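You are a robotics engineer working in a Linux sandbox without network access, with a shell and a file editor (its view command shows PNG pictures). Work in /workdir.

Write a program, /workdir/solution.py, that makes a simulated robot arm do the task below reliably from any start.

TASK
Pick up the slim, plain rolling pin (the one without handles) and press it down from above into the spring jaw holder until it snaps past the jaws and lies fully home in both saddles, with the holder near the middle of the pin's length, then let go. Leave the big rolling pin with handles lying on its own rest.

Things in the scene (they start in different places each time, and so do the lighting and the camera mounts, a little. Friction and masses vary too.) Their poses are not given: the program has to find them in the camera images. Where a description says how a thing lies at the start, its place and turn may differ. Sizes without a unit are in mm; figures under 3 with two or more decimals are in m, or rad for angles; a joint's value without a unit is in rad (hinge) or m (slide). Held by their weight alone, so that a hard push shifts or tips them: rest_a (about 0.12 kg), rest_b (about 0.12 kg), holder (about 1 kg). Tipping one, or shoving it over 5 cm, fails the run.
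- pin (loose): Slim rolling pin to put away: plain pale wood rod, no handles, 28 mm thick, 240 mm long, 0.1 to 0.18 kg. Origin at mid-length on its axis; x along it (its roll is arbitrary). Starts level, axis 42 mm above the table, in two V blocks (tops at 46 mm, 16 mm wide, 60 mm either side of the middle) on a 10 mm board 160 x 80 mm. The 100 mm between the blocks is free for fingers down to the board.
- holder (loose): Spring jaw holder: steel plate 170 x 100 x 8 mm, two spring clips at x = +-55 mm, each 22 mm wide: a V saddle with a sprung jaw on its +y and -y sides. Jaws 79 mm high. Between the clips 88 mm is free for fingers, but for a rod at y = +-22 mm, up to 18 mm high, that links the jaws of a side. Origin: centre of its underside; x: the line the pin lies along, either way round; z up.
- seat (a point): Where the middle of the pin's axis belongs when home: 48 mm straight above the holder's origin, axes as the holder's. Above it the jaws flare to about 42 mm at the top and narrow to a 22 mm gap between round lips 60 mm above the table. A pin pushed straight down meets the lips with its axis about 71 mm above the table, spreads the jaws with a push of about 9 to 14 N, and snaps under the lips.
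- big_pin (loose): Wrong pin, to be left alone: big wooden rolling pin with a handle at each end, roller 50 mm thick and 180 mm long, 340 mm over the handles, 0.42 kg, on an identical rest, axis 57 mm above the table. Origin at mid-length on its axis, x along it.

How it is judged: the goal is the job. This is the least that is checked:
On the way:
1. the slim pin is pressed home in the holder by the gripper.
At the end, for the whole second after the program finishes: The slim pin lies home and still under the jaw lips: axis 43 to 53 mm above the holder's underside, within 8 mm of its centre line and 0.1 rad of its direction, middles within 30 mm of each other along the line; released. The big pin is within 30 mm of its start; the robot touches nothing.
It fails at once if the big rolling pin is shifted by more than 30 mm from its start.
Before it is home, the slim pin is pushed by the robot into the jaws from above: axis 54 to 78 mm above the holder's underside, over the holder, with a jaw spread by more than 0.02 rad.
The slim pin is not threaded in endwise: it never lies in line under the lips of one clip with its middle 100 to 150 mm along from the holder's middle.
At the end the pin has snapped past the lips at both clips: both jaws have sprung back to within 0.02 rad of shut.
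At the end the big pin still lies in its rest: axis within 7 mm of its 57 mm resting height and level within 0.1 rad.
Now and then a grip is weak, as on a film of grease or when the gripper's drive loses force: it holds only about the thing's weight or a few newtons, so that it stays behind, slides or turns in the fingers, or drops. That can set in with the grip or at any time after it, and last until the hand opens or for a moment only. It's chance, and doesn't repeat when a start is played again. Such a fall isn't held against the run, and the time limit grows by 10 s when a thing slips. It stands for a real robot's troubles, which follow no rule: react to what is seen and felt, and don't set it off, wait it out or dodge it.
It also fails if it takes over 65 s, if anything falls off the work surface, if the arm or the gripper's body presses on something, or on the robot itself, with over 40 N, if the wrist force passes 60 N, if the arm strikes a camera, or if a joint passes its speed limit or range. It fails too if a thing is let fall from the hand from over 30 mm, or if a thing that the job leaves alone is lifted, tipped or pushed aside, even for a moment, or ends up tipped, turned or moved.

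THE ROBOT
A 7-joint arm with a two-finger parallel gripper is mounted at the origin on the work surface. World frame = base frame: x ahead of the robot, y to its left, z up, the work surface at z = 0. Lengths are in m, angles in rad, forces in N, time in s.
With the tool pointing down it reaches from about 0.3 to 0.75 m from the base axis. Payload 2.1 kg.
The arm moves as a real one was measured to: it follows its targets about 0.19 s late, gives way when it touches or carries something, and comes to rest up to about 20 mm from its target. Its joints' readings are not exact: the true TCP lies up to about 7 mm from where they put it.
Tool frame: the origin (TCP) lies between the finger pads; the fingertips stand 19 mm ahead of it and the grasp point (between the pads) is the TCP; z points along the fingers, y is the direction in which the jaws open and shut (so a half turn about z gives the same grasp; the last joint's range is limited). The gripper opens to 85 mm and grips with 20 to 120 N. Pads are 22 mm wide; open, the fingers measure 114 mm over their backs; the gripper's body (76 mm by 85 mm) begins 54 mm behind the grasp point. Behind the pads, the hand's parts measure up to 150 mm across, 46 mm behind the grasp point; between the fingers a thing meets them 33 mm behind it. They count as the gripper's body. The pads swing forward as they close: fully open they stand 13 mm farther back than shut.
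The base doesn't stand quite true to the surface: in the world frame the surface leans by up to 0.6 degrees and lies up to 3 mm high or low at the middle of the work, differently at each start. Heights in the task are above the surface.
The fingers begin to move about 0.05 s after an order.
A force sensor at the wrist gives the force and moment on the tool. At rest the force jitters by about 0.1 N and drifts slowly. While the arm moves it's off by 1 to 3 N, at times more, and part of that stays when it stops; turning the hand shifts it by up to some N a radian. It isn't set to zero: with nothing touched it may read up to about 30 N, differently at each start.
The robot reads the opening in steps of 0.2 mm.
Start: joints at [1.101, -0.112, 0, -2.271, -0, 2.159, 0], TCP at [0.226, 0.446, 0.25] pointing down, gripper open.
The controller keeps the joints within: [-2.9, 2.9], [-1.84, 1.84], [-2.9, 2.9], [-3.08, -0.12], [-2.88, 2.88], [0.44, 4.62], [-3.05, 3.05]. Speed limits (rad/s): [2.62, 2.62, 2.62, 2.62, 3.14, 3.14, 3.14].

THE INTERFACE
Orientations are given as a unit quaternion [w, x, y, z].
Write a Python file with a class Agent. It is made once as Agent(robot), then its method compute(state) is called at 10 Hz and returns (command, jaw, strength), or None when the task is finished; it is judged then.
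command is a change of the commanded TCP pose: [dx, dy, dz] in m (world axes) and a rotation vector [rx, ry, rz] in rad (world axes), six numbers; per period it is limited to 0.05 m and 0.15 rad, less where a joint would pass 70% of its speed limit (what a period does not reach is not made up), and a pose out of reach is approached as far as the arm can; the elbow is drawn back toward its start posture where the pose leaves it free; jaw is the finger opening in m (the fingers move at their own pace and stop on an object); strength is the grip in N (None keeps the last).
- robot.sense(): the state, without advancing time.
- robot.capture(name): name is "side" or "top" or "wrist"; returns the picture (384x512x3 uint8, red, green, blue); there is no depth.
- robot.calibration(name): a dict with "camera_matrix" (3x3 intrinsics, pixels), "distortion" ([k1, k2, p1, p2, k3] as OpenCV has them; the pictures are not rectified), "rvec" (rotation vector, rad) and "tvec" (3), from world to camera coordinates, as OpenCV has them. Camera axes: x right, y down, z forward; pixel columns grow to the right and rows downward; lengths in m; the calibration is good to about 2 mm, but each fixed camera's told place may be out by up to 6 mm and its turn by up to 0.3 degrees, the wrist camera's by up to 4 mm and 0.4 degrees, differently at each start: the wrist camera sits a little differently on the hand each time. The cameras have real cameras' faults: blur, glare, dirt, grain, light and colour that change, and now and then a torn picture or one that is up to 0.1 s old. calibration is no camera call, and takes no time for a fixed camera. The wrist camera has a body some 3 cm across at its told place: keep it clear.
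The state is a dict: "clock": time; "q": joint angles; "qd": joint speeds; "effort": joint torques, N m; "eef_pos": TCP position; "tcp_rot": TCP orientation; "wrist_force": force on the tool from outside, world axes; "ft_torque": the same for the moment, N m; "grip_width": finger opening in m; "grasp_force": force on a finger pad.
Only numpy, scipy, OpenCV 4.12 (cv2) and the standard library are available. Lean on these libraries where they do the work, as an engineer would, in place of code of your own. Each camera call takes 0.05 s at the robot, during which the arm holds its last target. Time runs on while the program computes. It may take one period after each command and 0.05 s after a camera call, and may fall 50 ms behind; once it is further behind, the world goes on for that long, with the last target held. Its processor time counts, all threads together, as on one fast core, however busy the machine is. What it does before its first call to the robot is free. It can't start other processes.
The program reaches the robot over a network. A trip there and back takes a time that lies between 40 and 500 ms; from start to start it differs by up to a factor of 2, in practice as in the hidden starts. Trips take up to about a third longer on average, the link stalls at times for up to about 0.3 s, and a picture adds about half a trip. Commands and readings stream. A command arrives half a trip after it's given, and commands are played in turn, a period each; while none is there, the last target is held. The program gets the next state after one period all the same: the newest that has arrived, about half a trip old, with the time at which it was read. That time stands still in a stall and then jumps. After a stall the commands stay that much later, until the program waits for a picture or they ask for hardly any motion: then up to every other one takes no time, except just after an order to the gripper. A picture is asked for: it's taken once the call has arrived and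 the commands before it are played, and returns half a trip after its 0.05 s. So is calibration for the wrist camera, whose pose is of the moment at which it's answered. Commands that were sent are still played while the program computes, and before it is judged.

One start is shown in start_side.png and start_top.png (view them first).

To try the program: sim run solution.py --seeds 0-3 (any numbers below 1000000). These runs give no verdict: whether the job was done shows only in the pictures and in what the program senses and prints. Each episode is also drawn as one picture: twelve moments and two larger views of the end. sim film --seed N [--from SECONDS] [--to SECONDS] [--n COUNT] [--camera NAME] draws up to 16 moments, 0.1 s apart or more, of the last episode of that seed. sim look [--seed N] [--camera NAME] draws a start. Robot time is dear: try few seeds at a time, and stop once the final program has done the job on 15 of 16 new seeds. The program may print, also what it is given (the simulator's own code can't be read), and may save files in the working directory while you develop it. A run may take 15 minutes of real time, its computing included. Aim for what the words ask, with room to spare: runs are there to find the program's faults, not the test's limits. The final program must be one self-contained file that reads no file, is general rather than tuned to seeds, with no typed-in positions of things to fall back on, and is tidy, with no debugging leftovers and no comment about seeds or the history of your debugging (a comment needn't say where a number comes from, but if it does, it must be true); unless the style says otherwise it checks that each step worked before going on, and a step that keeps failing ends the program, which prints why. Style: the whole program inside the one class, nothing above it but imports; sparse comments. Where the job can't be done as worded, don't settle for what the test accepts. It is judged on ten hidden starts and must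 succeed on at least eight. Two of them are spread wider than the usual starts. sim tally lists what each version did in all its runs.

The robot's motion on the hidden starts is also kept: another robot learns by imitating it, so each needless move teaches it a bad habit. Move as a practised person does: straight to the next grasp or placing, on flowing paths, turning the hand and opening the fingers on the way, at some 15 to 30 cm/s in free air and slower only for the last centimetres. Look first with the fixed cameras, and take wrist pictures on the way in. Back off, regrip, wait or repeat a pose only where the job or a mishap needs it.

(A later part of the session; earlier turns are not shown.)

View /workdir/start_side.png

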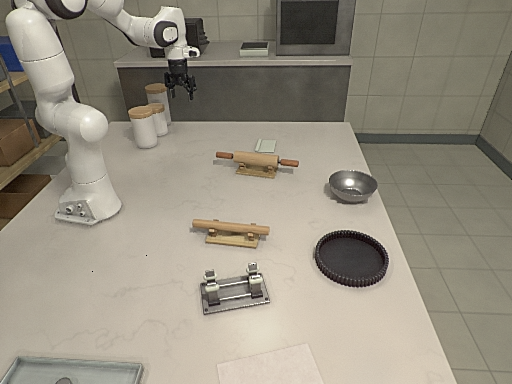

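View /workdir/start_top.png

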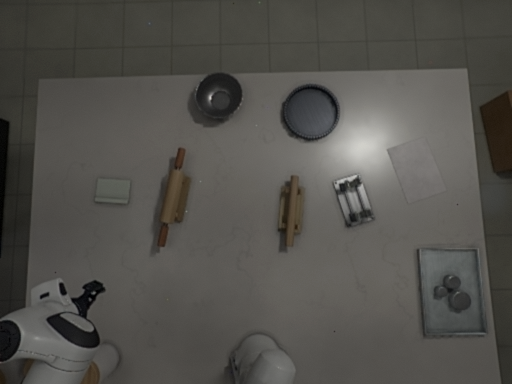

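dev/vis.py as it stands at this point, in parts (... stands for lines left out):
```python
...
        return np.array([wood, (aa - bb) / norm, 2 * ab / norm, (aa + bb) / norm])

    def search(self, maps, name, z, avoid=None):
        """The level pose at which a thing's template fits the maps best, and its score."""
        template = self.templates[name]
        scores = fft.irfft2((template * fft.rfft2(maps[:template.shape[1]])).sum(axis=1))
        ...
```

```bash
cd /workdir; cat > solution.py <<'E'
import cv2
import numpy as np
from scipy import fft, ndimage
from scipy.optimize import least_squares
from scipy.spatial.transform import Rotation


class Agent:
    """Picks up the slim rolling pin and presses it home in the spring jaw holder.

    A pose is [x, y, z, yaw, pitch]. The hand's frame has x along a held pin and z up.
    """

    PERIOD = 0.1
    RADIUS, HALF = 0.014, 0.12
    REST_Z, SEAT_Z, LIP_Z, ENTRY_Z, CARRY_Z = 0.042, 0.048, 0.071, 0.096, 0.145
    LOOK_HEIGHT, OPEN, NARROW, GRIP = 0.115, 0.062, 0.046, 80
    UP, FLIP = np.eye(5)[2], np.diag([1.0, -1.0, -1.0])

    CELL, MAP_ORIGIN, MAP_SHAPE = 0.004, np.array([0.13, -0.64]), (200, 320)
    YAWS = np.linspace(-np.pi / 2, np.pi / 2, 48, endpoint=False)

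    # The arm: link a, d and twist; then a spring, damper and friction model fitted to its motion.
    LINKS = ((0, 0.333, 0), (0, 0, -90), (0, 0.316, 90), (0.0825, 0, 90), (-0.0825, 0.384, -90), (0, 0, 90),
             (0.088, 0, 90))
    FLANGE, TOOL = 0.107, 0.2614
    JOINT_SPRING, FLANGE_SPRING = np.diag([40, 30, 50, 25, 35, 25, 10]), np.diag([352] * 3 + [13.2] * 3)
    JOINT_DAMPER, FLANGE_DAMPER = np.diag([5.1, 6.9, 6.3, 5.6, 2.7, 2.0, 0.9]), np.diag([39] * 3 + [2.1] * 3)
    FRICTION = np.array([0.44, 1.11, 0.67, 0.9, 0.79, 0.86, 0.46])
    BIAS = np.array([0.5, 0.88, -0.37, -0.19, -0.18, 0.14, 0])

    def __init__(self, robot):
        cv2.setNumThreads(1)
        self.robot = robot
        self.rng = np.random.default_rng(0)
        self.cells = np.moveaxis(np.indices(self.MAP_SHAPE), 0, 2) * self.CELL + self.MAP_ORIGIN
        self.reachable = ((np.abs(np.linalg.norm(self.cells, axis=2) - 0.55) < 0.27)
                          & (self.cells[..., 0] > 0.2) & (np.abs(self.cells[..., 1]) < 0.58))
        self.templates = self.make_templates()
        self.steps = self.job()

    def compute(self, state):
        self.state = state
        try:
            return next(self.steps, None)
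        except RuntimeError as reason:
            print("Giving up:", reason)
            return None

    # The job

    def job(self):
        self.start()
        pin, spread = self.survey(), np.array([0.022, 0.022, 0.012, 0.1, 0])
        trouble = None
        for _ in range(8):
            pin = yield from self.look_at_pin(pin, spread)
            if pin is not None and self.is_home(pin):
                print("The pin is home.")
                return
            if trouble:
                print("Trying again:", trouble)
            spread = np.array([0.025, 0.025, 0.025, 0.15, 0.3])
            if pin is None:
                trouble = "the pin is not where it was expected"
                pin = yield from self.find_lost_pin()
            elif not (yield from self.grasp(pin)):
                trouble = "the grasp failed"
                yield from self.let_go()
            elif not (self.is_caught(pin) or (yield from self.carry())):
                trouble = "the pin slipped from the hand"
                pin = yield from self.find_lost_pin()
            else:
                trouble = "the pin did not go home"
                yield from self.press()
                yield from self.let_go()
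                pin, spread = self.holder + 0.06 * self.UP, np.array([0.02, 0.012, 0.024, 0.06, 0.25])
        raise RuntimeError(trouble)

    def survey(self):
        """Finds the holder and both pins with the fixed cameras; returns the slim pin's pose."""
        for _ in range(3):
            views = [self.fixed_view(name) for name in ("top", "side")]
            high = self.birds_eye(views, self.REST_Z)
            self.big_pin, _ = self.search(high, "big_pin", self.REST_Z)
            pin, pin_score = self.search(high, "pin", self.REST_Z, avoid=self.big_pin)
            self.holder, holder_score = self.search(self.birds_eye(views, 0.008), "holder", 0)
            if pin_score > 0.4 and holder_score > 0.4:
                return pin
        raise RuntimeError("the fixed cameras do not show the pin and the holder")

    def find_lost_pin(self):
        """Rises and searches the table with all three cameras."""
        self.jaw, self.load = self.OPEN, 0
        self.halt()
        yield from self.wait(self.move(np.r_[self.goal[:2], 0.27, self.goal[3], 0], 1.2))
        for _ in range(4):
            views = [(yield from self.wrist_view()), self.fixed_view("side"), self.fixed_view("top")]
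            pin, score = max((self.search(self.birds_eye(views, z), "pin", z, avoid=self.big_pin)
                              for z in (0.014, 0.03, 0.048, 0.07, 0.09)), key=lambda found: found[1])
            if score > 0.4:
                return pin
            yield from self.wait(self.move(np.r_[0.36, np.copysign(0.3, -self.goal[1]), 0.32, 0, 0]))
        raise RuntimeError("the pin cannot be found")

    def look_at_pin(self, guess, spread):
        """Flies in over the pin and measures it with the wrist camera; None if it is not there."""
        above = np.r_[guess[:2], max(guess[2], self.REST_Z) + self.LOOK_HEIGHT, guess[3], 0]
        rising = above[2] > self.goal[2]
        duration = self.duration(above - self.goal)
        self.move(np.r_[above[:2], self.goal[2], above[3:]], duration)
        yield from self.wait(self.move(above, duration if rising else duration + 0.3) - 0.3)
        if not rising:
            self.move(above - 0.02 * self.UP, 0.9)
        for _ in range(3):
            view = yield from self.wrist_view()
            pin, share = self.fit(view, self.pin_outline, guess, spread, wooden=True, tries=3000)
            if share < 0.55:
                continue
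            if np.linalg.norm(pin[:2] - self.holder[:2]) < 0.07:
                self.hide(view, self.trace(view, self.pin_outline, pin)[1])
                self.measure_holder(view)
            return pin
        return None

    def grasp(self, pin):
        """Comes down on the pin and closes; True if it is held firmly."""
        hand = np.r_[pin[:2], max(pin[2] + 0.002, 0.021), pin[3], np.clip(pin[4], -0.25, 0.25)]
        if self.is_aligned(pin):
            hand[:3] -= self.in_holder(pin)[0] * self.turn(pin)[:, 0]
        self.jaw = self.OPEN if pin[2] > 0.032 else self.NARROW
        self.move(np.r_[hand[:2], self.goal[2], hand[3:]], self.duration(np.r_[hand[:2], self.goal[2], hand[3:]] - self.goal))
        end = self.move(hand, max(1.0, self.time_left() + 0.3))
        zero = self.state["wrist_force"]
        while self.time < end or (self.time < end + 0.8 and np.abs(self.offset(hand)[1:3]).max() > 0.004):
            if self.state["wrist_force"][2] - zero[2] > 8:
                self.halt(back_off=True)
                if self.offset(hand)[2] > 0.008:
                    return False
                break
            yield self.step()
        self.jaw = 0
        for _ in range(12):
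            yield self.step()
            if self.is_holding() and self.state["grasp_force"] > 0.4 * self.GRIP:
                self.held = self.relative(pin, hand)
                return True
        return False

    def carry(self):
        """Takes the pin in an arc to just above the jaws; False if it is lost on the way."""
        self.load = 1.4
        above = np.r_[self.hand_for(self.SEAT_Z)[:2], self.CARRY_Z, self.holder[3], 0]
        across = self.duration((above - self.goal) * (1 - self.UP))
        lift = max(0.9, self.duration((above - self.goal) * self.UP))
        self.move(np.r_[self.goal[:2], self.CARRY_Z, self.goal[3:]], lift)
        end = self.move(above, across, delay=lift * (0.4 if across > 1.3 else 0.5))
        self.move(above - 0.025 * self.UP, 1.0, delay=end - self.time - 0.5)
        while self.time < end:
            yield self.step()
            if not self.is_holding():
                return False
        for _ in range(4):
            view = yield from self.wrist_view()
            if not self.is_holding():
                return False
            if self.measure_held_pin(view) and self.measure_holder(view):
                break
        else:
            raise RuntimeError("the wrist camera does not show the held pin over the holder")
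        entry = self.hand_for(self.ENTRY_Z + 0.055 * abs(self.hand_for(0)[4] + self.held[4]))
        self.move(np.r_[entry[:2], self.goal[2], entry[3:]], 0.5)
        end = self.move(entry, 0.8)
        while self.time < end - 0.3 or (self.time < end + 1 and abs(self.offset(entry)[1]) > 0.003):
            yield self.step()
            if not self.is_holding():
                return False
        return True

    def press(self):
        """Pushes straight down, harder and harder, until the pin has snapped in and rests on the saddles."""
        seat = self.hand_for(self.SEAT_Z)
        zero = self.state["wrist_force"]
        end = self.move(seat, 1.1)
        self.touching = True
        heights = [np.inf] * 2
        while self.time < end + 2.5 and self.is_holding():
            force = self.state["wrist_force"] - zero
            heights.append(self.offset(seat)[2])
            stopped = abs(heights[-1] - heights[-3]) < 0.002
            if heights[-1] < 0.007 and stopped and force[2] > 5:
                break
            if heights[-1] < -0.009 or np.linalg.norm(force) > 32:
                break
            if self.time > end - 0.4:
                self.load = max(self.load - (1.2 if self.load > -10 else 0.6), -22)
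            yield self.step()

    def let_go(self):
        """Takes the push off, so that the arm does not lunge, and opens the fingers."""
        self.halt(back_off=True)
        for share in (0.5, 0):
            self.load *= share
            yield self.step()
        self.jaw = self.OPEN if self.goal[2] > 0.036 else self.NARROW
        for count in range(12):
            yield self.step()
            if self.state["grip_width"] > 2 * self.RADIUS + 0.004:
                self.touching = False
                return
        raise RuntimeError("the fingers do not open")

    # What is where

    def is_holding(self):
        return abs(self.state["grip_width"] - 2 * self.RADIUS) < 0.005

    def relative(self, pose, frame):
        return np.r_[(pose - frame)[:3] @ self.turn(frame), (pose - frame)[3:]]

    def in_holder(self, pin):
        return self.relative(pin, self.holder)

    def is_aligned(self, pin):
        x, y, z, yaw, _ = np.abs(self.in_holder(pin))
        return x < 0.06 and y < 0.007 and z < 0.08 and yaw < 0.08

    def is_caught(self, pin):
        """Whether the pin lies in the jaws so that it should be pressed without being lifted."""
        x, _, z, _, _ = np.abs(self.in_holder(pin))
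        return self.is_aligned(pin) and (x < 0.02 or z < self.LIP_Z - 0.005)

    def is_home(self, pin):
        x, _, z, _, pitch = np.abs(self.in_holder(pin))
        return self.is_aligned(pin) and x < 0.02 and z < self.SEAT_Z + 0.007 and pitch < 0.08

    def hand_for(self, height):
        """The hand's pose that puts the held pin level over the holder at this height."""
        hand = np.r_[self.holder[:2], self.holder[2] + height, self.holder[3] - self.held[3],
                     np.clip(-self.held[4], -0.25, 0.25)]
        hand[:3] -= self.turn(hand) @ np.r_[np.clip(self.held[0], -0.02, 0.02), self.held[1:3]]
        return hand

    def measure_holder(self, view):
        holder, share = self.fit(view, self.holder_outline, self.holder, (0.022, 0.022, 0.01, 0.1, 0), tries=2500)
        if share > 0.4:
            self.holder = holder
        return share > 0.4

    def measure_held_pin(self, view):
        """Measures how the pin lies in the hand and masks it out of the view."""
        local = dict(view, **self.mount)
        held, share = self.fit(local, self.pin_outline, self.held * (1, 0, 0, 0, 0), (0, 0.003, 0.02, 0.02, 0.45),
                               wooden=True, tries=3000)
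        if share < 0.55:
            return False
        self.held = held
        self.hide(view, self.trace(local, self.pin_outline, held)[1])
        return True

    # Motion: the path is a sum of overlapping minimum-jerk moves.

    def start(self):
        state, rot = self.state, self.hand_rotation()
        self.command = state["eef_pos"].copy(), Rotation.from_matrix(rot)
        self.goal = np.r_[state["eef_pos"], np.arctan2(rot[1, 0], rot[0, 0]), 0]
        self.time, self.moves, self.history = 0.0, [], [np.r_[state["clock"], self.goal]]
        self.trim, self.rub, self.error = np.zeros(6), np.zeros(7), np.zeros(6)
        self.jaw, self.load, self.touching = self.OPEN, 0, False
        before = self.robot.sense()["clock"]
        self.wrist = self.robot.calibration("wrist")
        self.trip = np.clip(self.robot.sense()["clock"] - before, 0.05, 0.25)
        camera = self.camera_pose(self.wrist)
        self.mount = {"rot": rot.T @ camera["rot"], "eye": rot.T @ (camera["eye"] - state["eef_pos"])}
        self.mount_checked = False

    def hand_rotation(self):
        return Rotation.from_quat(self.state["tcp_rot"], scalar_first=True).as_matrix() @ self.FLIP

    def offset(self, pose):
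        """Where the hand is, in the frame of a pose."""
        return (self.state["eef_pos"] - pose[:3]) @ self.turn(pose)

    @staticmethod
    def duration(change):
        return 0.5 + max(np.linalg.norm(change[:3]) / 0.21, np.abs(change[3:]).max() / 0.8)

    def move(self, goal, duration=None, delay=0.0):
        """Adds a move to the path and returns the time at which it ends."""
        change, self.goal = goal - self.goal, goal
        duration = duration or self.duration(change)
        self.moves.append((self.time + delay, duration, change))
        return self.time + delay + duration

    def time_left(self):
        return max([0] + [start + duration - self.time for start, duration, _ in self.moves])

    def path(self, time):
        pose = self.goal.copy()
        for start, duration, change in self.moves:
            u = min(max((time - start) / duration, 0), 1)
            pose -= change * (1 - u ** 3 * (10 - 15 * u + 6 * u * u))
        return pose

    def halt(self, back_off=False):
        """Drops the rest of the path: brakes, or after a contact goes back to where the hand is."""
        here = self.path(self.time)
        run_on = (here - self.path(self.time - self.PERIOD)) * 1.5
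        self.goal, self.moves = here, []
        if back_off:
            self.move(np.r_[self.state["eef_pos"], here[3:]], 0.2)
        else:
            self.moves.append((self.time - 0.45, 0.9, 2 * run_on))
            self.goal = here + run_on

    def wait(self, until):
        while self.time < until - 1e-6:
            yield self.step()

    def joints(self):
        """Origins and axes of the joints."""
        rot, point, origins, axes = Rotation.identity(), np.zeros(3), [], []
        for (a, d, twist), angle in zip(self.LINKS, self.state["q"]):
            rot = rot * Rotation.from_euler("x", twist, degrees=True)
            point = point + rot.apply((a, 0, d))
            origins.append(point)
            axes.append(rot.apply((0, 0, 1)))
            rot = rot * Rotation.from_euler("z", angle)
        return np.array(origins), np.array(axes)

    def jacobians(self):
        """At the flange and at the TCP."""
        origins, axes = self.joints()
        return [np.vstack([np.cross(axes, origins[6] + length * axes[6] - origins).T, axes.T])
                for length in (self.FLANGE, self.TOOL)]

    def twist(self, position, rot, pose):
        """The shift and rotation vector that lead to a pose."""
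        return np.r_[pose[:3] - position, Rotation.from_matrix(self.turn(pose) @ rot.T).as_rotvec()]

    def step(self, period=PERIOD):
        """The next command: the path's pose plus the lead that overcomes damping, friction and load."""
        clock = self.state["clock"]
        history = np.array(self.history[-12:])
        due, earlier = (np.array([np.interp(t, history[:, 0], column) for column in history[:, 1:].T])
                        for t in (clock, clock - self.PERIOD))
        error = self.twist(self.state["eef_pos"], self.hand_rotation(), due)
        # An error along the way of travel is mostly the link's delay.
        scale = np.array([1, 1, 1, 0.2, 0.2, 0.2])
        travel = self.twist(earlier[:3], self.turn(earlier), due)
        error -= travel * (travel * scale ** 2 @ error) / (travel * scale ** 2 @ travel + 0.001 ** 2)
        if self.touching:
            error[:] = 0
        self.error = error
        self.trim = np.clip(self.trim + 0.15 * error, -0.012 / scale, 0.012 / scale)

        self.time += period
        pose, behind = self.path(self.time), self.path(self.time - 0.0)
        velocity = self.twist(behind[:3], self.turn(behind), self.path(self.time + 0.2)) / 0.2
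        self.history.append(np.r_[max(clock + self.trip + 0.15, history[-1, 0] + 0.09), pose])

        flange, tool = self.jacobians()
        inverse = np.linalg.pinv(tool)
        elbow_return = -0.8 * self.state["q"][2] * (np.eye(7) - inverse @ tool)[2]
        speeds = inverse @ velocity + elbow_return
        self.rub += 0.7 * (np.tanh((speeds + inverse @ error * 3) / 0.02) - self.rub)
        torque = ((self.JOINT_DAMPER + flange.T @ self.FLANGE_DAMPER @ flange) @ speeds * 0.8
                  + 0.9 * self.FRICTION * self.rub - self.BIAS + tool[2] * self.load)
        lead = tool @ np.linalg.solve(self.JOINT_SPRING + flange.T @ self.FLANGE_SPRING @ flange, torque) + self.trim

        position, rot = self.command
        change = np.r_[pose[:3] + lead[:3] - position,
                       (Rotation.from_rotvec(lead[3:]) * Rotation.from_matrix(self.turn(pose)) * rot.inv()).as_rotvec()]
        change /= max(1, np.linalg.norm(change[:3]) / 0.045, np.linalg.norm(change[3:]) / 0.14)
        self.command = position + change[:3], Rotation.from_rotvec(change[3:]) * rot
        return change, self.jaw, self.GRIP

    # Cameras

    @staticmethod
    def camera_pose(calibration):
        rot = Rotation.from_rotvec(calibration["rvec"]).as_matrix().T
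        return {"rot": rot, "eye": -rot @ calibration["tvec"]}

    def capture(self, name, calibration):
        """Edge and wood-colour maps of a new, undistorted picture."""
        picture = self.robot.capture(name)
        self.state = self.robot.sense()
        matrix = calibration["camera_matrix"]
        picture = cv2.undistort(picture, matrix, calibration["distortion"])
        log = cv2.GaussianBlur(cv2.log(picture.astype(np.float32) + 20), (0, 0), 0.7)
        gx, gy = (cv2.Sobel(log, cv2.CV_32F, *d, scale=0.125) for d in ((1, 0), (0, 1)))
        warm = np.float32([[1, 0, -1]])
        wx, wy = cv2.transform(gx, warm), cv2.transform(gy, warm)
        hue = cv2.sqrt(wx * wx + wy * wy + 0.03 ** 2)
        return {"matrix": matrix, "gx": gx, "gy": gy, "warmth": cv2.transform(log, warm),
                "field": cv2.merge([*self.edge_direction(gx, gy, 0.05)[:2], wx / hue, wy / hue]),
                "clear": np.pad(np.ones(np.array(picture.shape[:2]) - 8, np.float32), 4)}

    @staticmethod
    def edge_direction(gx, gy, faint):
        """Cosine and sine of twice the edges' angle, and their strength, all saturating above faint."""
        xx, yy, xy = (cv2.transform(g, np.float32([[1, 1, 1]]) / 3) for g in (gx * gx, gy * gy, gx * gy))
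        norm = xx + yy + faint ** 2
        return (xx - yy) / norm, 2 * xy / norm, (xx + yy) / norm

    def fixed_view(self, name):
        calibration = self.robot.calibration(name)
        view = dict(self.capture(name, calibration), **self.camera_pose(calibration))
        arm = np.vstack([self.joints()[0], self.state["eef_pos"]])
        for link in zip(arm, arm[1:]):
            corners = np.array(link)[:, None] + 0.12 * (np.indices((2, 2, 2)).reshape(3, 8).T - 0.5)
            self.hide(view, self.project(view, corners.reshape(-1, 3)))
        return view

    def wrist_view(self):
        # One long step keeps the arm moving while the picture is fetched.
        yield self.step(3 * self.PERIOD)
        view = self.capture("wrist", self.wrist)
        width = self.state["grip_width"]
        if not self.mount_checked:
            shift, share = self.fit(dict(view, **self.mount), lambda _: self.pad_outline(width), np.zeros(5),
                                    (0.006, 0.006, 0.006, 0, 0), tries=400)
            if share > 0.5:
                self.mount["eye"] = self.mount["eye"] - shift[:3]
                self.mount_checked = True
        self.hide_hand(dict(view, **self.mount), width)
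        since = self.jacobians()[1] @ self.state["qd"] * (self.trip / 2 + 0.03)
        rot = Rotation.from_rotvec(-since[3:]).as_matrix() @ self.hand_rotation()
        return dict(view, rot=rot @ self.mount["rot"], eye=self.state["eef_pos"] - since[:3] + rot @ self.mount["eye"])

    @staticmethod
    def hide(view, pixels):
        hull = cv2.convexHull(np.int32(np.clip(pixels, -2000, 2000)))
        cv2.fillConvexPoly(view["clear"], hull, 0)
        cv2.polylines(view["clear"], [hull], True, 0, 7)

    def hide_hand(self, view, width):
        y, tip = width / 2, -self.fingertip(width)
        boxes = [((-0.038, 0.038), (-0.043, 0.043), (0.054, 0.07))]
        for side in (np.ones(2), -np.ones(2)):
            boxes += [((-0.011, 0.011), side * (y, y + 0.014), (tip, tip + 0.04)),
                      ((-0.02, 0.02), side * (y + 0.002, y + 0.036), (tip + 0.038, 0.06)),
                      ((-0.02, 0.02), side * (0.012, 0.075), (0.045, 0.06))]
        for box in boxes:
            self.hide(view, self.project(view, np.stack(np.meshgrid(*box), -1).reshape(-1, 3)))

    @staticmethod
    def project(view, points):
        p = (points - view["eye"]) @ (view["rot"] @ view["matrix"].T)
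        return p[..., :2] / np.maximum(p[..., 2:], 1e-3)

    @staticmethod
    def sample(image, pixels, interpolation=cv2.INTER_LINEAR):
        return cv2.remap(image, np.ascontiguousarray(pixels, np.float32), None, interpolation)

    # Search of the whole table in bird's-eye maps

    def make_templates(self):
        """Spectra of each thing's template at every yaw."""
        gx, gy = np.meshgrid(*(fft.fftfreq(n, 1 / n) * self.CELL for n in self.MAP_SHAPE), indexing="ij")
        templates = {"pin": [], "big_pin": [], "holder": []}
        for yaw in self.YAWS:
            x, y = np.abs(gx * np.cos(yaw) + gy * np.sin(yaw)), np.abs(gy * np.cos(yaw) - gx * np.sin(yaw))

            def box(x0, x1, y0, y1):
                inside = (np.clip(0.5 + np.minimum(x - x0 if x0 else 1, x1 - x) / self.CELL, 0, 1)
                          * np.clip(0.5 + np.minimum(y - y0 if y0 else 1, y1 - y) / self.CELL, 0, 1))
                return inside / inside.sum()

            templates["pin"].append([0.4 * box(0, 0.085, 0, 0.012) + 0.6 * box(0.085, 0.12, 0, 0.012)
                                     - 0.6 * box(0.085, 0.125, 0.018, 0.034) - 0.6 * box(0.122, 0.15, 0, 0.014)])
            templates["big_pin"].append([0.5 * box(0, 0.09, 0, 0.024) + 0.5 * box(0.1, 0.17, 0, 0.01)
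                                         - 0.5 * box(0.1, 0.17, 0.018, 0.034) - 0.3 * box(0.173, 0.2, 0, 0.012)])
            lengthwise = (0.4 * box(0, 0.085, 0.047, 0.053) + 0.3 * box(0, 0.04, 0.016, 0.028)
                          - 0.3 * box(0.082, 0.088, 0, 0.05))
            busy = (0.5 * box(0.04, 0.075, 0, 0.035) - 0.25 * box(0, 0.1, 0.062, 0.075)
                    - 0.25 * box(0.097, 0.11, 0, 0.06))
            templates["holder"].append([-box(0, 0.085, 0, 0.05), -np.cos(2 * yaw) * lengthwise,
                                        -np.sin(2 * yaw) * lengthwise, busy])
        return {name: fft.rfft2(np.float32(layers)) for name, layers in templates.items()}

    def birds_eye(self, views, z):
        """Wood, edge direction and edge strength on a level plane at height z, averaged over the views."""
        total, count = 0, 0
        for view in views:
            pixels = self.project(view, np.dstack([self.cells, np.full(self.MAP_SHAPE, z)])).astype(np.float32)
            clear, warmth, gx, gy = (self.sample(view[key], pixels) for key in ("clear", "warmth", "gx", "gy"))
            warmth[clear < 1] = np.median(warmth[::4, ::4][clear[::4, ::4] > 0])
            coarse = np.uint8(np.clip(warmth[::4, ::4] * 100 + 100, 0, 255))
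            table = (cv2.resize(cv2.medianBlur(coarse, 21), warmth.shape[::-1]) - np.float32(100)) / 100
            ways = [d / (np.hypot(d[..., :1], d[..., 1:]) + 1e-6) for d in np.gradient(pixels, axis=(0, 1))]
            edges = self.edge_direction(*(gx * d[..., :1] + gy * d[..., 1:] for d in ways), 0.04)
            total = total + clear * np.array([np.clip((warmth - table - 0.08) / 0.25, 0, 1), *edges])
            count = count + clear
        return total / np.maximum(count, 1)

    def search(self, maps, name, z, avoid=None):
        """The level pose at which a thing's template fits the maps best, and its score."""
        template = self.templates[name]
        scores = fft.irfft2((template * fft.rfft2(maps[:template.shape[1]])).sum(axis=1))
        allowed = self.reachable.copy()
        if avoid is not None:
            local = np.abs((self.cells - avoid[:2]) @ self.turn(avoid)[:2, :2])
            allowed &= (local[..., 0] > 0.2) | (local[..., 1] > 0.04)
        k, i, j = np.unravel_index(np.where(allowed, scores, -1).argmax(), scores.shape)
        near = np.take(scores[:, i - 2:i + 3, j - 2:j + 3], range(k - 2, k + 3), axis=0, mode="wrap")
        dk, di, dj = np.array(ndimage.center_of_mass(np.maximum(near - scores[k, i, j] + 0.07, 0))) - 2
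        yaw = self.YAWS[k] + dk * np.pi / len(self.YAWS)
        return np.r_[self.cells[i, j] + self.CELL * np.array([di, dj]), z, yaw, 0], scores[k, i, j]

    # Outlines, as rows of [point, tangent] in the thing's frame, and their fit to a picture

    @staticmethod
    def line(a, b, spacing=0.006):
        a, b = np.array(a, float), np.array(b, float)
        length = np.linalg.norm(b - a)
        n = max(2, round(length / spacing))
        return np.c_[a + np.outer((np.arange(n) + 0.5) / n, b - a), np.tile((b - a) / length, (n, 1))]

    @staticmethod
    def arc(centre, u, v, radius, angles):
        c, s = np.cos(angles)[:, None], np.sin(angles)[:, None]
        return np.c_[centre + radius * (c * u + s * v), c * v - s * u]

    def holder_outline(self, _):
        """Plate, screws, rods, hinge blocks, jaw tops and lips."""
        ex, ey, _ = np.eye(3)
        quarter = np.vstack([
            self.line((0, 0.05, 0.008), (0.083, 0.05, 0.008)),
            self.line((0.085, 0, 0.008), (0.085, 0.048, 0.008), 0.005),
            self.arc((0.078, 0.043, 0.01), ex, ey, 0.004, np.arange(8) * np.pi / 4),
            self.line((0, 0.0195, 0.014), (0.036, 0.0195, 0.014), 0.012),
            self.line((0, 0.026, 0.014), (0.036, 0.026, 0.014), 0.012),
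            self.line((0.041, 0.033, 0.019), (0.069, 0.033, 0.019)),
            self.line((0.045, 0.0247, 0.078), (0.065, 0.0247, 0.078)),
            self.arc((0.065, 0.019, 0.06), ex, ey, 0.008, np.linspace(-1.2, 1.2, 4)),
            self.arc((0.045, 0.019, 0.06), -ex, ey, 0.008, np.linspace(-1.2, 1.2, 4))])
        return np.vstack([quarter * np.tile((sx, sy, 1), 2) for sx in (1, -1) for sy in (1, -1)])

    def pin_outline(self, eye):
        """The pin's silhouette from the eye, running anticlockwise."""
        ex, r, half = np.eye(3)[0], self.RADIUS, self.HALF
        distance = np.hypot(eye[1], eye[2])
        up = np.r_[0, eye[1:]] / distance
        side = np.cross(up, ex)
        parts = []
        for s in (1, -1):
            rim = r * (up * r / distance + s * side * np.sqrt(1 - (r / distance) ** 2))
            parts.append(self.line(rim + s * (half - 0.003) * ex, rim - s * (half - 0.003) * ex, 0.005))
            facing = -1 if s * eye[0] > half else 1
            parts.append(self.arc(s * half * ex, facing * up, s * side, r, np.linspace(-0.9, 0.9, 10)))
        return np.vstack(parts)

    @staticmethod
    def fingertip(width):
        """How far the fingertips stand ahead of the TCP."""
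        return np.sqrt(0.057 ** 2 - (width / 2 - 0.0055) ** 2) - 0.0377

    def pad_outline(self, width):
        y, z = width / 2, -self.fingertip(width)
        pad = np.vstack([
            self.line((-0.011, y + 0.001, z), (-0.011, y + 0.006, z), 0.001),
            self.line((-0.008, y, z), (0.008, y, z), 0.002),
            self.line((0.011, y, z + 0.003), (0.011, y, z + 0.03), 0.003),
            self.line((-0.011, y + 0.0072, z + 0.001), (-0.011, y + 0.0072, z + 0.025), 0.003)])
        return np.vstack([pad, pad * (1, -1, 1, 1, -1, 1)])

    @staticmethod
    def turn(pose):
        return Rotation.from_euler("ZY", pose[..., 3:]).as_matrix()

    def place(self, points, pose):
        return points @ np.swapaxes(self.turn(pose), -1, -2) + pose[..., None, :3]

    def trace(self, view, outline, pose):
        """An outline's points, their pixels and the normals there."""
        edges = outline((view["eye"] - pose[:3]) @ self.turn(pose))
        pixels = self.project(view, self.place(edges[:, :3], pose))
        along = self.project(view, self.place(edges[:, :3] + 1e-4 * edges[:, 3:], pose)) - pixels
        along /= np.linalg.norm(along, axis=1, keepdims=True)
        return edges[:, :3], pixels, np.c_[along[:, 1], -along[:, 0]]

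    def fit(self, view, outline, guess, spread, tries, wooden=False):
        """The pose near the guess whose outline lies on the picture's edges, and the share of it that does."""
        spread = np.array(spread, float)
        points, _, normals = self.trace(view, outline, guess)
        nx, ny = normals.T
        weights = np.c_[nx * nx - ny * ny, 2 * nx * ny, wooden * nx, wooden * ny].astype(np.float32)
        field = view["field"] * view["clear"][..., None]
        best = guess[None]
        rounds = ((tries, 24, 1, 2.5), (480, 12, 0.2, 1.5), (360, 6, 0.08, 1), (180, 1, 0.04, 0.5))
        for count, keep, scale, blur in rounds:
            poses = best[np.arange(count) % len(best)] + scale * spread * self.rng.uniform(-1, 1, (count, 5))
            poses = np.clip(np.vstack([best, poses]), guess - spread, guess + spread)
            found = self.sample(cv2.GaussianBlur(field, (0, 0), blur), self.project(view, self.place(points, poses)))
            best = poses[np.argsort(-np.einsum("ijk,jk->i", found, weights))[:keep]]
        pose = best[0]
        for reach in (3, 2, 1.5):
            points, pixels, normals = self.trace(view, outline, pose)
            steps = np.arange(-reach, reach + 0.1, 0.25)
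            probe = pixels[:, None] + normals[:, None] * steps[:, None]
            strength = np.linalg.norm(sum(self.sample(view[key], probe, cv2.INTER_CUBIC) * n[:, None, None]
                                          for key, n in zip(("gx", "gy"), normals.T)), axis=2)
            peak, height = strength.argmax(axis=1), strength.max(axis=1)
            seen = self.sample(view["clear"], probe).min(axis=1) > 0.9
            weight = seen * (peak > 0) * (peak < len(steps) - 1) * height / (height + 0.06)
            targets = pixels + normals * steps[peak, None]

            def misfit(u):
                moved = self.project(view, self.place(points, guess + u * spread))
                return np.r_[weight * np.sum((moved - targets) * normals, axis=1), u]

            start = (pose - guess) / np.maximum(spread, 1e-9)
            pose = guess + spread * least_squares(misfit, start, loss="soft_l1", f_scale=0.4, max_nfev=6).x
        hits = (weight > 0.35) & (np.abs(steps[peak]) <= 1)
        return pose, hits.sum() / max(seen.sum(), 25)
E
cd dev; cat > fake.py <<'E'
import sys;sys.path.insert(0,'..')
from dyn import *
import solution
np.set_printoptions(precision=1,suppress=True,linewidth=200)
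P=np.load('par0.npy')
class Arm:
    def __init__(s,rng,var):
        s.q=Q0+[0,.0075,0,.001,0,0,0];s.v=np.zeros(7);s.qt=Q0.copy();s.t=0;s.trip=rng.uniform(.09,.18)
        F=frames(s.q);s.cp=tcp(F);s.cR=F[6,:3,:3];s.F=P[2:9]*(1+var*rng.uniform(-1,1,7));s.b=P[16:23]+var*rng.uniform(-1,1,7)*P[2:9]
        s.kn=[(0,s.qt)];s.h=[s.read()];s.now=s.trip/2
    def read(s):
        F=frames(s.q);return dict(clock=s.t,q=s.q.copy(),qd=s.v.copy(),eef_pos=tcp(F),tcp_rot=R.from_matrix(F[6,:3,:3]).as_quat(scalar_first=True),wrist_force=np.zeros(3),grip_width=.028,grasp_force=80)
    def run(s,T):
        dt=.01
        tt=np.array([k[0] for k in s.kn[-12:]]);qq=np.array([k[1] for k in s.kn[-12:]])
        while s.t<T:
            if round(s.t/dt)%5==0 or not hasattr(s,'K'):
                F=frames(s.q);J=jac(F,tcp(F,.107));s.K=np.diag(KQ)+P[24]*J.T@(KX[:,None]*J);s.D=np.diag(DQ*P[9:16])+P[25]*J.T@(DX[:,None]*J);s.M=mass(F)[0]+P[23]*np.eye(7)
            tg=np.array([np.interp(s.t-.045,tt,qq[:,j]) for j in range(7)]);v=s.v
            for _ in range(2): v=np.linalg.solve(s.M+dt*(s.D+np.diag(s.F/np.maximum(np.abs(v),.002))),s.M@s.v+dt*(s.K@(tg-s.q)+s.b))
            s.v=v;s.q=s.q+dt*v;s.t+=dt;s.h.append(s.read())
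    def sense(s): s.run(s.now-s.trip/2);return s.h[-1]
    def cmd(s,c):
        s.cp=s.cp+c[:3];s.cR=R.from_rotvec(c[3:]).as_matrix()@s.cR;t=max(s.now+s.trip/2,s.kn[-1][0]+1e-6)
        s.kn.append((t,s.qt));s.qt=ik(s.qt,s.cp,s.cR,.082);s.kn.append((t+.1,s.qt));s.now+=.1
    def calibration(s,n): s.now+=s.trip;return dict(rvec=np.zeros(3),tvec=np.zeros(3))
def trial(cls,seed,var,verbose=False):
    rng=np.random.default_rng(seed);arm=Arm(rng,var)
    class A(cls):
        def make_templates(s): pass
        def survey(s): s.holder=np.r_[rng.uniform(.4,.65),rng.uniform(-.35,.35),0,rng.uniform(-.4,.4),0];return np.r_[rng.uniform(.4,.65),rng.uniform(-.35,.35),.042,rng.uniform(-.6,.6),0]
        def wrist_view(s):
            yield s.step(.3)
            arm.now=max(arm.now+arm.trip/2,arm.kn[-1][0]);arm.run(arm.now);n=len(arm.h);arm.now+=.05+arm.trip;s.state=arm.sense();arm.now+=.1
            out.append(np.linalg.norm((arm.h[n-1]['eef_pos']-arm.h[n-10]['eef_pos'])[:2])*1e3)
        def fit(s,v,o,g,*a,**k): s.p=g+rng.uniform(-1,1,5)*[.008,.008,.003,.03,0];return s.p,1
        def hide(s,*a):pass
        def trace(s,*a):return 0,0
        def measure_held_pin(s,v):return True
        def carry(s):
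            out.extend(np.abs(s.offset(s.p+.002*s.UP))*1e3);out.append(s.state['clock']);s.load=0
            return (yield from super().carry())
        def step(s,*a): s.load=0;return super().step(*a)
        def press(s):
            seat=s.hand_for(.048);s.move(seat,1.1);s.touching=True
            while s.offset(seat)[2]>.027: yield s.step()
            out.extend(np.abs(s.offset(seat)[:2])*1e3);out.append(np.linalg.norm(s.twist(seat[:3],s.hand_rotation(),seat)[3:])*1e3);out.append(s.state['clock']);raise StopAsyncIteration
    out=[];a=A(arm);C=[]
    try:
        while 1:
            st=arm.sense();c=a.compute(st);arm.cmd(c[0]);C.append(c[0])
            if verbose: print('%.2f'%st['clock'],st['eef_pos']*1e3,(a.path(a.time))*1e3,a.error*1e3,a.trim[:3]*1e3,c[0]*1e3)
    except StopAsyncIteration: pass
    return out+[np.abs(np.diff(np.array(C)[:,:3],2,axis=0)).mean()*1e3]
def bench(cls,var,n=16):
    r=np.array([trial(cls,i,var) for i in range(n)]);print('mean',r.mean(0),'\n max',r.max(0))
if __name__=='__main__':
    trial(solution.Agent,0,0,True)
    print('vpic gx gy gz t | vpic px py rot t | jerk')
    for var in(0,.25): bench(solution.Agent,var)
E
time python3 fake.py
```

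```text
0.00 [226.2 445.5 247.1] [ 226.3  445.4  247.1 1100.5    0. ] [ 0.   0.   0.   5.8 -2.9 -0. ] [0. 0. 0.] [ -0.4  -5.7   2.9  19.9  -9.4 -18.9]
0.25 [226.1 445.7 247.2] [ 226.8  444.4  247.  1097.3    0. ] [ 0.1 -0.3 -0.1  5.5 -2.7 -0.8] [ 0. -0. -0.] [  1.5  -3.8  -0.3   4.7  -3.5 -14.4]
0.35 [226.1 445.8 247.2] [ 228.   442.   246.6 1089.     0. ] [ 0.2 -0.5 -0.2  5.4 -2.7 -1.5] [ 0.1 -0.1 -0. ] [  2.4  -5.5  -0.6   2.2  -1.9 -17.8]
0.45 [226.2 445.7 247.2] [ 230.2  437.5  246.  1074.1    0. ] [ 0.3 -0.7 -0.2  5.3 -2.6 -2. ] [ 0.1 -0.2 -0.1] [  3.4  -7.8  -0.9   1.3  -1.4 -24.7]
0.55 [226.9 444.8 247. ] [ 233.7  430.6  245.  1051.1    0. ] [-0.2 -0.3 -0.   5.5 -3.  -1.3] [ 0.1 -0.3 -0.1] [  4.6 -10.3  -1.2   1.2  -1.3 -32.8]
0.65 [228.2 442.3 246.4] [ 238.4  421.   243.6 1019.2    0. ] [-0.3 -0.1  0.2  4.3 -2.9 -0.9] [ 0.  -0.3 -0.1] [  6.  -13.1  -1.6   0.9  -1.5 -41.6]
0.75 [230.5 438.  245.7] [244.6 408.7 241.9 978.    0. ] [-0.3 -0.4  0.4  1.4 -2.   1. ] [-0.  -0.3  0. ] [  7.3 -15.8  -2.    0.7  -1.1 -50.6]
0.85 [233.7 431.4 244.6] [252.1 393.5 239.7 927.4   0. ] [-0.2 -0.5  0.4 -0.9 -1.7  2.7] [-0.1 -0.4  0.1] [  8.5 -18.4  -2.4   1.   -0.3 -59.6]
0.95 [238.1 422.1 243.4] [261.  375.6 237.  867.6   0. ] [ 0.  -0.5  0.3 -2.4 -2.2  3.7] [-0.1 -0.5  0.1] [  9.7 -20.7  -2.9   1.4   0.4 -68.2]
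1.05 [243.9 410.1 241.9] [271.2 355.1 234.  799.2   0. ] [ 0.2 -0.5  0.1 -3.7 -3.3  4.4] [-0.  -0.6  0.1] [ 10.9 -22.8  -3.3   1.6   0.7 -75.9]
1.15 [251.5 395.1 240.1] [282.6 332.2 230.6 722.9   0. ] [ 0.  -0.4 -0.2 -3.8 -3.   3.4] [-0.  -0.6  0.1] [ 11.9 -24.6  -3.7   1.9   1.  -82.8]
1.25 [260.8 377.1 237.8] [295.  307.3 226.8 639.7   0. ] [-0.4 -0.2 -0.6 -2.6 -1.   0.8] [-0.1 -0.7  0. ] [ 12.7 -26.   -4.2   2.3   1.4 -88.7]
1.35 [271.3 356.4 235.2] [308.3 280.6 222.7 550.9   0. ] [-0.8 -0.  -1.  -1.4  0.5 -1.7] [-0.2 -0.7 -0.1] [ 13.4 -27.1  -4.5   2.4   1.7 -93.3]
1.45 [282.8 333.3 232.1] [322.2 252.7 218.4 457.6   0. ] [-0.9  0.3 -1.3 -0.7  1.5 -4.1] [-0.3 -0.6 -0.3] [ 13.9 -27.8  -4.8   2.2   1.8 -96.5]
1.55 [295.1 308.1 228.6] [336.6 223.9 213.8 361.4   0. ] [-0.8  0.7 -1.6 -0.7  2.  -6.3] [-0.5 -0.5 -0.6] [ 14.3 -28.   -5.1   1.8   1.9 -98.2]
1.65 [308.  281.3 224.7] [351.1 194.6 209.1 263.7   0. ] [-0.6  1.1 -1.8 -1.4  2.4 -8.2] [-0.5 -0.4 -0.8] [ 14.5 -27.9  -5.3   1.1   2.  -98.3]
1.75 [321.3 253.2 220.5] [365.7 165.3 204.3 166.1   0. ] [-0.1  1.5 -1.8 -2.8  2.7 -9.3] [-0.6 -0.1 -1.1] [ 14.5 -27.4  -5.3   0.3   2.1 -96.7]
1.85 [334.9 224.3 215.9] [380.  136.5 199.5  70.    0. ] [ 0.5  1.8 -1.8 -4.9  3.1 -9.6] [-0.5  0.1 -1.4] [ 14.5 -26.5  -5.6  -1.2   2.4 -93.5]
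1.95 [348.5 195.2 211.2] [393.9 108.7 194.6 -22.9   0. ] [ 1.3  2.1 -1.6 -7.3  3.7 -8.9] [-0.3  0.4 -1.6] [ 16.5 -24.5  -8.9  -8.6   7.4 -89.1]
2.05 [361.7 166.3 206.8] [ 407.1   82.1  189.9 -111.4    0. ] [  2.3   2.4  -1.9 -10.7   5.4  -7. ] [ 0.1  0.8 -1.9] [ 16.7 -23.2  -4.3  -6.9   3.9 -82.9]
2.15 [373.7 138.1 203.8] [ 419.4   57.4  185.4 -194.1    0. ] [  4.    3.   -3.5 -15.8   9.   -3.1] [ 0.7  1.2 -2.5] [ 14.3 -22.2  -4.3  -5.7   2.7 -75.1]
2.25 [385.2 111.2 200.1] [ 430.7   34.7  181.1 -269.8    0. ] [  5.8   3.3  -4.4 -19.9  12.8   2.2] [ 1.5  1.7 -3.1] [ 11.8 -20.   -4.7  -3.4   2.9 -66.8]
2.35 [396.3  86.1 193.9] [ 440.8   14.4  177.  -337.6    0. ] [  7.3   3.1  -2.7 -20.3  14.8   7.3] [ 2.6  2.2 -3.5] [  9.7 -15.7  -4.3   6.5   5.2 -61. ]
2.45 [408.8  62.5 188.1] [ 449.7   -3.4  173.3 -396.6    0. ] [  6.9   2.4  -1.3 -14.3  13.9   9.1] [ 3.7  2.6 -3.7] [  8.5 -14.2  -3.7   2.1   2.2 -49.3]
2.55 [422.   40.  183.1] [ 457.1  -18.3  169.9 -446.5    0. ] [ 5.1  1.8 -0.6 -3.7 11.1  6.9] [ 4.4  2.8 -3.8] [  6.9 -12.1  -3.1   0.8   0.5 -33.1]
2.65 [434.5  19.2 178.3] [ 463.1  -30.4  166.9 -487.     0. ] [ 3.3  1.3 -0.1  8.   6.6  2.4] [ 4.9  3.  -3.8] [  5.1  -9.2  -2.5   2.9  -0.1 -12.1]
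2.75 [445.3   2.2 173.7] [ 467.8  -39.8  164.3 -518.2    0. ] [ 1.6  0.1  0.8 10.   0.1  3.6] [ 5.1  3.1 -3.7] [  3.5  -6.7  -2.    2.5  -1.3 -14.4]
2.85 [454.6 -11.8 169.3] [ 471.1  -46.5  162.1 -540.5    0. ] [-0.2 -1.   1.8  8.2 -5.3  3.5] [ 5.1  2.9 -3.4] [  1.8  -4.6  -1.5   2.4  -2.2 -11.6]
2.95 [462.4 -23.8 165.5] [ 473.3  -50.8  160.4 -554.9    0. ] [-1.8 -1.6  2.7  7.8 -8.8 -0.1] [ 4.8  2.7 -3. ] [-3.4 -1.9 -0.7  6.3 -5.3 -7.4]
3.05 [468.6 -33.6 162.2] [ 474.4  -53.1  159.  -562.7    0. ] [ -3.   -1.9   3.3   8.2 -10.8  -4.4] [ 4.4  2.4 -2.5] [-3.7 -0.4  2.2  6.3 -7.  -4.8]
3.15 [473.  -41.4 159.5] [ 474.9  -54.   158.1 -565.6    0. ] [ -3.5  -1.9   3.7   8.3 -11.6  -8. ] [ 3.9  2.1 -2. ] [-1.6 -0.4  0.9  0.9 -3.3 -5.3]
3.25 [475.4 -46.9 157.3] [ 474.9  -54.1  157.5 -566.     0. ] [ -3.1  -1.9   3.8   7.4 -10.9  -9.6] [ 3.4  1.8 -1.4] [-1.1 -0.3  0.7 -1.3 -0.9 -6.4]
3.35 [476.  -50.  156.3] [ 474.9  -54.1  152.8 -566.     0. ] [-2.1 -2.   3.4  5.2 -8.7 -9. ] [ 3.1  1.5 -0.9] [  2.5  -1.3 -12.5  -1.7   4.5   3.4]
3.45 [476.4 -51.7 156.5] [ 474.6  -54.   148.3 -565.7    0. ] [-1.7 -1.2 -0.7  2.  -1.6 -3.2] [ 2.8  1.3 -1. ] [ -2.    0.2 -13.5  -0.9   4.4   5. ]
3.92 [476.4 -52.7 150.4] [ 473.3  -53.4  139.6 -564.1    0. ] [-1.6 -1.4 -0.3  1.7 -0.8 -0.4] [ 2.6  1.1 -1.1] [ -1.6   0.2 -13.6  -0.8   2.6   2.6]
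4.02 [476.3 -52.6 149.4] [ 471.2  -52.4  126.2 -561.7    0. ] [-1.6 -1.4 -0.4  2.  -1.7 -0.3] [ 2.3  0.9 -1.1] [ -1.2   0.2 -16.3  -0.7   1.5   1.7]
4.12 [476.  -52.5 147.9] [ 469.5  -51.7  109.3 -559.8    0. ] [-1.4 -1.4 -0.1  2.3 -2.6 -0.1] [ 2.1  0.7 -1.2] [ -0.7   0.1 -17.2  -0.1  -0.    0.9]
4.22 [475.5 -51.9 141.8] [ 468.9  -51.4   91.2 -559.1    0. ] [-1.9 -1.6  0.1  1.9 -0.6  3.9] [ 1.8  0.5 -1.1] [ -0.4  -0.1 -16.1   0.4  -1.1   0.8]
4.32 [474.7 -51.  130.5] [ 468.9  -51.4   74.1 -559.1    0. ] [-2.7 -1.7  0.3  1.   2.3  8. ] [ 1.4  0.2 -1.1] [ -0.4  -0.2 -13.    0.7  -1.8   1. ]
4.42 [473.4 -50.3 115. ] [ 468.9  -51.4   59.9 -559.1    0. ] [-3.2 -1.7  0.3 -0.1  4.   9. ] [ 0.9 -0.  -1. ] [-0.5 -0.1 -8.9  0.8 -2.3  1. ]
4.52 [472.  -49.9  97.5] [ 468.9  -51.4   50.2 -559.1    0. ] [-2.9 -1.5  0.1 -0.9  4.5  8.3] [ 0.5 -0.3 -1. ] [-0.3 -1.1 -4.5 -4.7 -1.4  3.6]
4.62 [470.8 -50.1  80.1] [ 468.9  -51.4   45.7 -559.1    0. ] [-1.8 -1.3 -0.  -0.9  3.8  6.6] [ 0.2 -0.5 -1. ] [-2.4 -0.4  1.4 -4.1  8.9 -1.4]
4.72 [469.7 -50.5  64.6] [ 468.9  -51.4   44.9 -559.1    0. ] [-0.8 -0.9 -0.  -0.3  2.1  4.5] [ 0.1 -0.6 -1. ] [-0.7  0.4  1.6 -0.2  5.8 -5.7]
4.82 [468.6 -51.2  52.7] [ 468.9  -51.4   44.9 -559.1    0. ] [ 0.3 -0.2 -0.   2.  -0.2  1.5] [ 0.2 -0.6 -1. ] [ 1.2  0.1 -0.1  0.6 -0.7 -2.4]
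4.92 [466.9 -52.   45.4] [ 468.9  -51.4   44.9 -559.1    0. ] [ 2.   0.6  0.   4.8 -5.1 -0. ] [ 0.5 -0.5 -1. ] [ 2.6  0.2 -1.1  3.8 -7.8  1.5]
5.02 [465.5 -52.1  43. ] [ 468.9  -51.4   45.8 -559.1    0. ] [ 3.4  0.7  1.1  4.9 -9.6  0.1] [ 1.  -0.4 -0.9] [-5.5  1.5 14.3  2.7  7.4 -9.7]
5.12 [465.6 -52.1  43. ] [ 468.9  -51.4   51.1 -559.1    0. ] [ 3.3  0.7  1.9  4.4 -9.5  0.4] [ 1.5 -0.3 -0.6] [-2.5 -0.5 13.1 -0.2 -0.3 -3.6]
5.22 [465.7 -51.9  43. ] [ 468.9  -51.4   62.2 -559.1    0. ] [ 3.2  0.5  1.9  3.1 -9.3  0.7] [ 2.  -0.2 -0.3] [-0.8  0.8 16.3 -0.1 -2.3 -0. ]
5.32 [466.1 -51.8  43.5] [ 468.9  -51.4   78.3 -559.1    0. ] [ 2.8  0.4  1.2  1.8 -7.9  1.3] [ 2.4 -0.2 -0.1] [-0.2  1.6 17.8 -0.1 -1.4  3.1]
5.42 [468.5 -51.9  48. ] [ 468.9  -50.9   97.2 -558.2    0. ] [0.4 0.5 0.1 0.6 0.5 2.2] [ 2.5 -0.1 -0.1] [-0.4  3.5 16.7  0.1  1.1  7.9]
5.52 [469.7 -51.7  57.5] [ 468.7  -48.2  115.7 -553.     0. ] [-0.8  0.3  0.  -1.8  3.6 -1. ] [ 2.3 -0.1 -0.1] [-0.5  8.  13.3  0.5  2.4 15. ]
5.62 [469.6 -51.3  71.8] [ 468.2  -42.   130.8 -541.     0. ] [-0.7 -0.1  0.  -3.2  1.5 -3.7] [ 2.2 -0.1 -0.1] [-1.  10.4  8.6 -2.4  2.7 21.9]
5.72 [468.9 -49.8  89.6] [ 467.3  -31.6  140.6 -520.6    0. ] [-0.  -1.3  0.1 -4.8 -0.1 -4.6] [ 2.2 -0.3 -0.1] [-1.1 14.   4.2 -3.8 -0.3 30. ]
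5.82 [467.9 -45.8 108.2] [ 466.1  -16.5  144.6 -491.5    0. ] [ 0.8 -3.4  0.6 -8.1 -0.3 -6.3] [ 2.3 -0.8 -0. ] [  1.4  17.4   0.6  -6.6 -18.4  37.4]
5.92 [466.9 -38.6 124.8] [ 464.5    2.9  145.  -453.8    0. ] [  1.4  -4.9   2.3 -11.7   0.8  -7.6] [ 2.6 -1.5  0.3] [-1.7 21.5  0.2 -4.4 -1.6 44.1]
6.02 [466.3 -28.7 137.4] [ 462.6   26.2  145.  -408.7    0. ] [  0.9  -2.7   3.3 -12.9   3.1  -3.9] [ 2.7 -1.9  0.8] [-4.  24.9  0.9 -3.3 10.9 50.1]
6.12 [467.6 -15.9 145.3] [ 460.4   52.5  145.  -357.8    0. ] [ -1.6   0.1  -0.5 -10.5  10.3  -0.8] [ 2.5 -1.9  0.8] [-3.1 27.2 -0.1 -3.1  5.7 53.9]
6.22 [468.6   1.1 148.6] [ 458.1   80.8  145.  -302.9    0. ] [-4.  -0.  -3.6 -6.7 16.6 -2.5] [ 1.9 -1.9  0.2] [-3.1 28.4 -0.7  0.1  6.2 53.7]
6.32 [467.3  22.7 148.7] [ 455.7  110.   145.  -246.4    0. ] [-4.5 -0.2 -3.7 -3.9 16.2 -2. ] [ 1.2 -2.  -0.3] [-2.2 29.  -1.7  5.6  7.  50.3]
6.42 [464.6  48.3 148.1] [ 453.4  138.8  145.  -190.6    0. ] [-3.8 -0.3 -3.1 -2.6 14.6 -0.1] [ 0.6 -2.  -0.8] [ 3.  27.6 -3.1  2.7 10.1 48.8]
6.52 [460.5  76.3 148. ] [ 451.1  166.   145.  -137.8    0. ] [-2.  -0.3 -3.  -1.7 13.5  1.9] [ 0.3 -2.  -1.2] [ 0.4 25.  -1.4  1.6  6.1 46.5]
6.62 [454.1 104.6 147.7] [449.1 190.7 145.  -90.    0. ] [ 2.  -0.1 -2.7 -0.5 10.8  3.1] [ 0.6 -2.1 -1.6] [-0.6 21.2 -0.8  1.2  3.5 44.7]
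6.72 [447.7 131.8 147.8] [447.4 211.8 145.  -49.1   0. ] [ 6.2  0.3 -2.8  0.7  8.6  3.2] [ 1.6 -2.  -2.1] [-0.1 16.7 -0.9  0.   1.5 41.4]
6.82 [444.5 157.8 148.1] [446.  228.7 145.  -16.3   0. ] [ 7.3  0.4 -3.1  1.3  5.1  3. ] [ 2.6 -2.  -2.5] [  3.   12.8  -2.5   1.8 -15.2  31. ]
6.92 [443.6 182.3 147.9] [445.  241.1 144.3   7.7   0. ] [ 6.2  0.3 -2.9  1.   0.7  3. ] [ 3.6 -1.9 -3. ] [  2.    8.2  -3.   -0.3 -10.2  17. ]
7.02 [443.6 204.2 146.8] [444.3 249.  142.4  23.    0. ] [ 4.4  0.  -1.8 -0.3 -3.8  4.7] [ 4.2 -1.9 -3.2] [ 0.9  3.6 -3.6 -1.3 -4.2  5.9]
7.12 [444.3 222.9 145.1] [444.  253.  139.2  30.8   0. ] [ 2.2 -0.4 -0.1 -3.1 -5.6  7.7] [ 4.6 -2.  -3.3] [-2.5  0.2 -5.  -1.7 -3.1  1.7]
7.22 [445.2 236.9 142.7] [443.9 254.2 134.9  33.1   0. ] [ 0.2 -0.5  1.9 -4.1 -6.3  8.6] [ 4.6 -2.1 -3. ] [-1.6 -0.4 -4.6 -1.  -2.1  0.3]
7.32 [446.3 245.2 139.8] [443.9 254.2 130.2  33.2   0. ] [-1.6  0.4  3.5  0.  -6.3  5.1] [ 4.4 -2.  -2.5] [-1.1  0.1 -3.5  2.1 -0.7 -0.9]
7.42 [446.5 249.  136.2] [443.9 254.2 120.7  33.2   0. ] [-2.3  2.8  3.9  5.2 -8.9  4.1] [ 4.  -1.6 -1.9] [-3.7  0.  -0.6 10.1 -1.1 -0.4]
7.52 [445.4 250.1 132. ] [444.4 254.7 119.7  33.7   0. ] [-2.5  2.1 -0.3  6.7 -8.7 -2.6] [ 3.6 -1.3 -1.9] [ 9.3  6.8 -6.4 -3.5  0.7 -2.3]
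7.99 [445.9 252.  121.9] [446.4 256.7 117.8  36.    0. ] [-1.7  2.5 -1.8  5.9 -7.4 -2.5] [ 3.4 -0.9 -2.2] [ 3.7  3.  -4.4 -2.6 -1.6  0.2]
8.09 [445.8 251.9 121.7] [449.3 259.5 114.3  39.3   0. ] [-1.5  2.7 -1.9  5.9 -7.4 -2.4] [ 3.2 -0.5 -2.5] [ 0.4  1.4 -4.7  0.2 -1.3  0.2]
8.19 [445.7 252.1 121.4] [451.4 261.5 109.6  41.7   0. ] [-1.8  2.2 -1.3  6.2 -7.7 -3.1] [ 2.9 -0.2 -2.6] [-2.9 -0.2 -5.   3.1 -0.8 -1. ]
8.29 [446.6 253.6 119.3] [451.9 261.9 104.9  42.2   0. ] [-1.3  2.1 -0.5  5.5 -7.3 -2.9] [ 2.7  0.1 -2.7] [-1.3  0.4 -3.4  4.2 -0.1 -0.8]
8.39 [448.8 256.3 115.5] [451.9 261.9 101.3  42.2   0. ] [-0.9  1.8  0.5  3.7 -6.  -2.1] [ 2.6  0.4 -2.7] [-0.9  0.1 -0.5  3.3 -1.2  1. ]
8.49 [450.2 258.7 110.2] [451.9 261.9  99.4  42.2   0. ] [ 0.4  2.1  1.   1.8 -5.1 -0.8] [ 2.6  0.7 -2.5] [ 0.5  0.3  1.5 -1.   1.1  1.9]
8.59 [450.5 260.1 104.4] [451.9 261.9  98.8  42.2   0. ] [0. 0. 0. 0. 0. 0.] [ 2.6  0.7 -2.5] [ 1.3  0.3 -5.9 -0.2  0.1  6.2]
8.69 [450.6 260.9  99.8] [451.9 261.9  97.   42.2   0. ] [0. 0. 0. 0. 0. 0.] [ 2.6  0.7 -2.5] [ 0.3 -0.4 -4.9 -3.  -1.1  0.2]
8.79 [450.6 261.2  97.4] [451.9 261.9  92.9  42.2   0. ] [0. 0. 0. 0. 0. 0.] [ 2.6  0.7 -2.5] [ 0.1 -0.4 -6.3 -2.8 -0.9 -1.3]
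8.89 [450.5 261.2  96.6] [451.9 261.9  86.8  42.2   0. ] [0. 0. 0. 0. 0. 0.] [ 2.6  0.7 -2.5] [-0.  -0.2 -7.3 -1.6 -0.5 -1.1]
8.99 [450.6 261.2  95.1] [451.9 261.9  79.2  42.2   0. ] [0. 0. 0. 0. 0. 0.] [ 2.6  0.7 -2.5] [ 0.  -0.  -7.6 -0.3 -0.2 -0.2]
9.09 [451.1 261.4  91.9] [451.9 261.9  71.   42.2   0. ] [0. 0. 0. 0. 0. 0.] [ 2.6  0.7 -2.5] [ 0.2  0.2 -7.   1.   0.   0.8]
9.19 [451.5 261.6  86.6] [451.9 261.9  63.4  42.2   0. ] [0. 0. 0. 0. 0. 0.] [ 2.6  0.7 -2.5] [ 0.3  0.5 -5.6  2.5  0.6  1.7]
9.29 [451.8 261.7  79.7] [451.9 261.9  57.3  42.2   0. ] [0. 0. 0. 0. 0. 0.] [ 2.6  0.7 -2.5] [ 0.2  0.6 -3.7  3.6  1.1  2. ]
vpic gx gy gz t | vpic px py rot t | jerk
mean [0.4 6.  2.2 6.6 5.1 0.8 2.7 0.7 8.6 9.1 1.5] 
 max [ 0.9 58.5 13.9 42.1  6.4  2.6  5.   2.  17.9 11.1  1.8]
mean [0.3 5.9 2.4 6.5 5.1 1.  2.7 0.8 8.6 9.1 1.5] 
 max [ 0.7 57.8 14.5 42.   6.4  2.7  5.6  1.9 17.  11.1  1.8]

real	0m11.248s
user	0m11.576s
sys	0m0.105s
```

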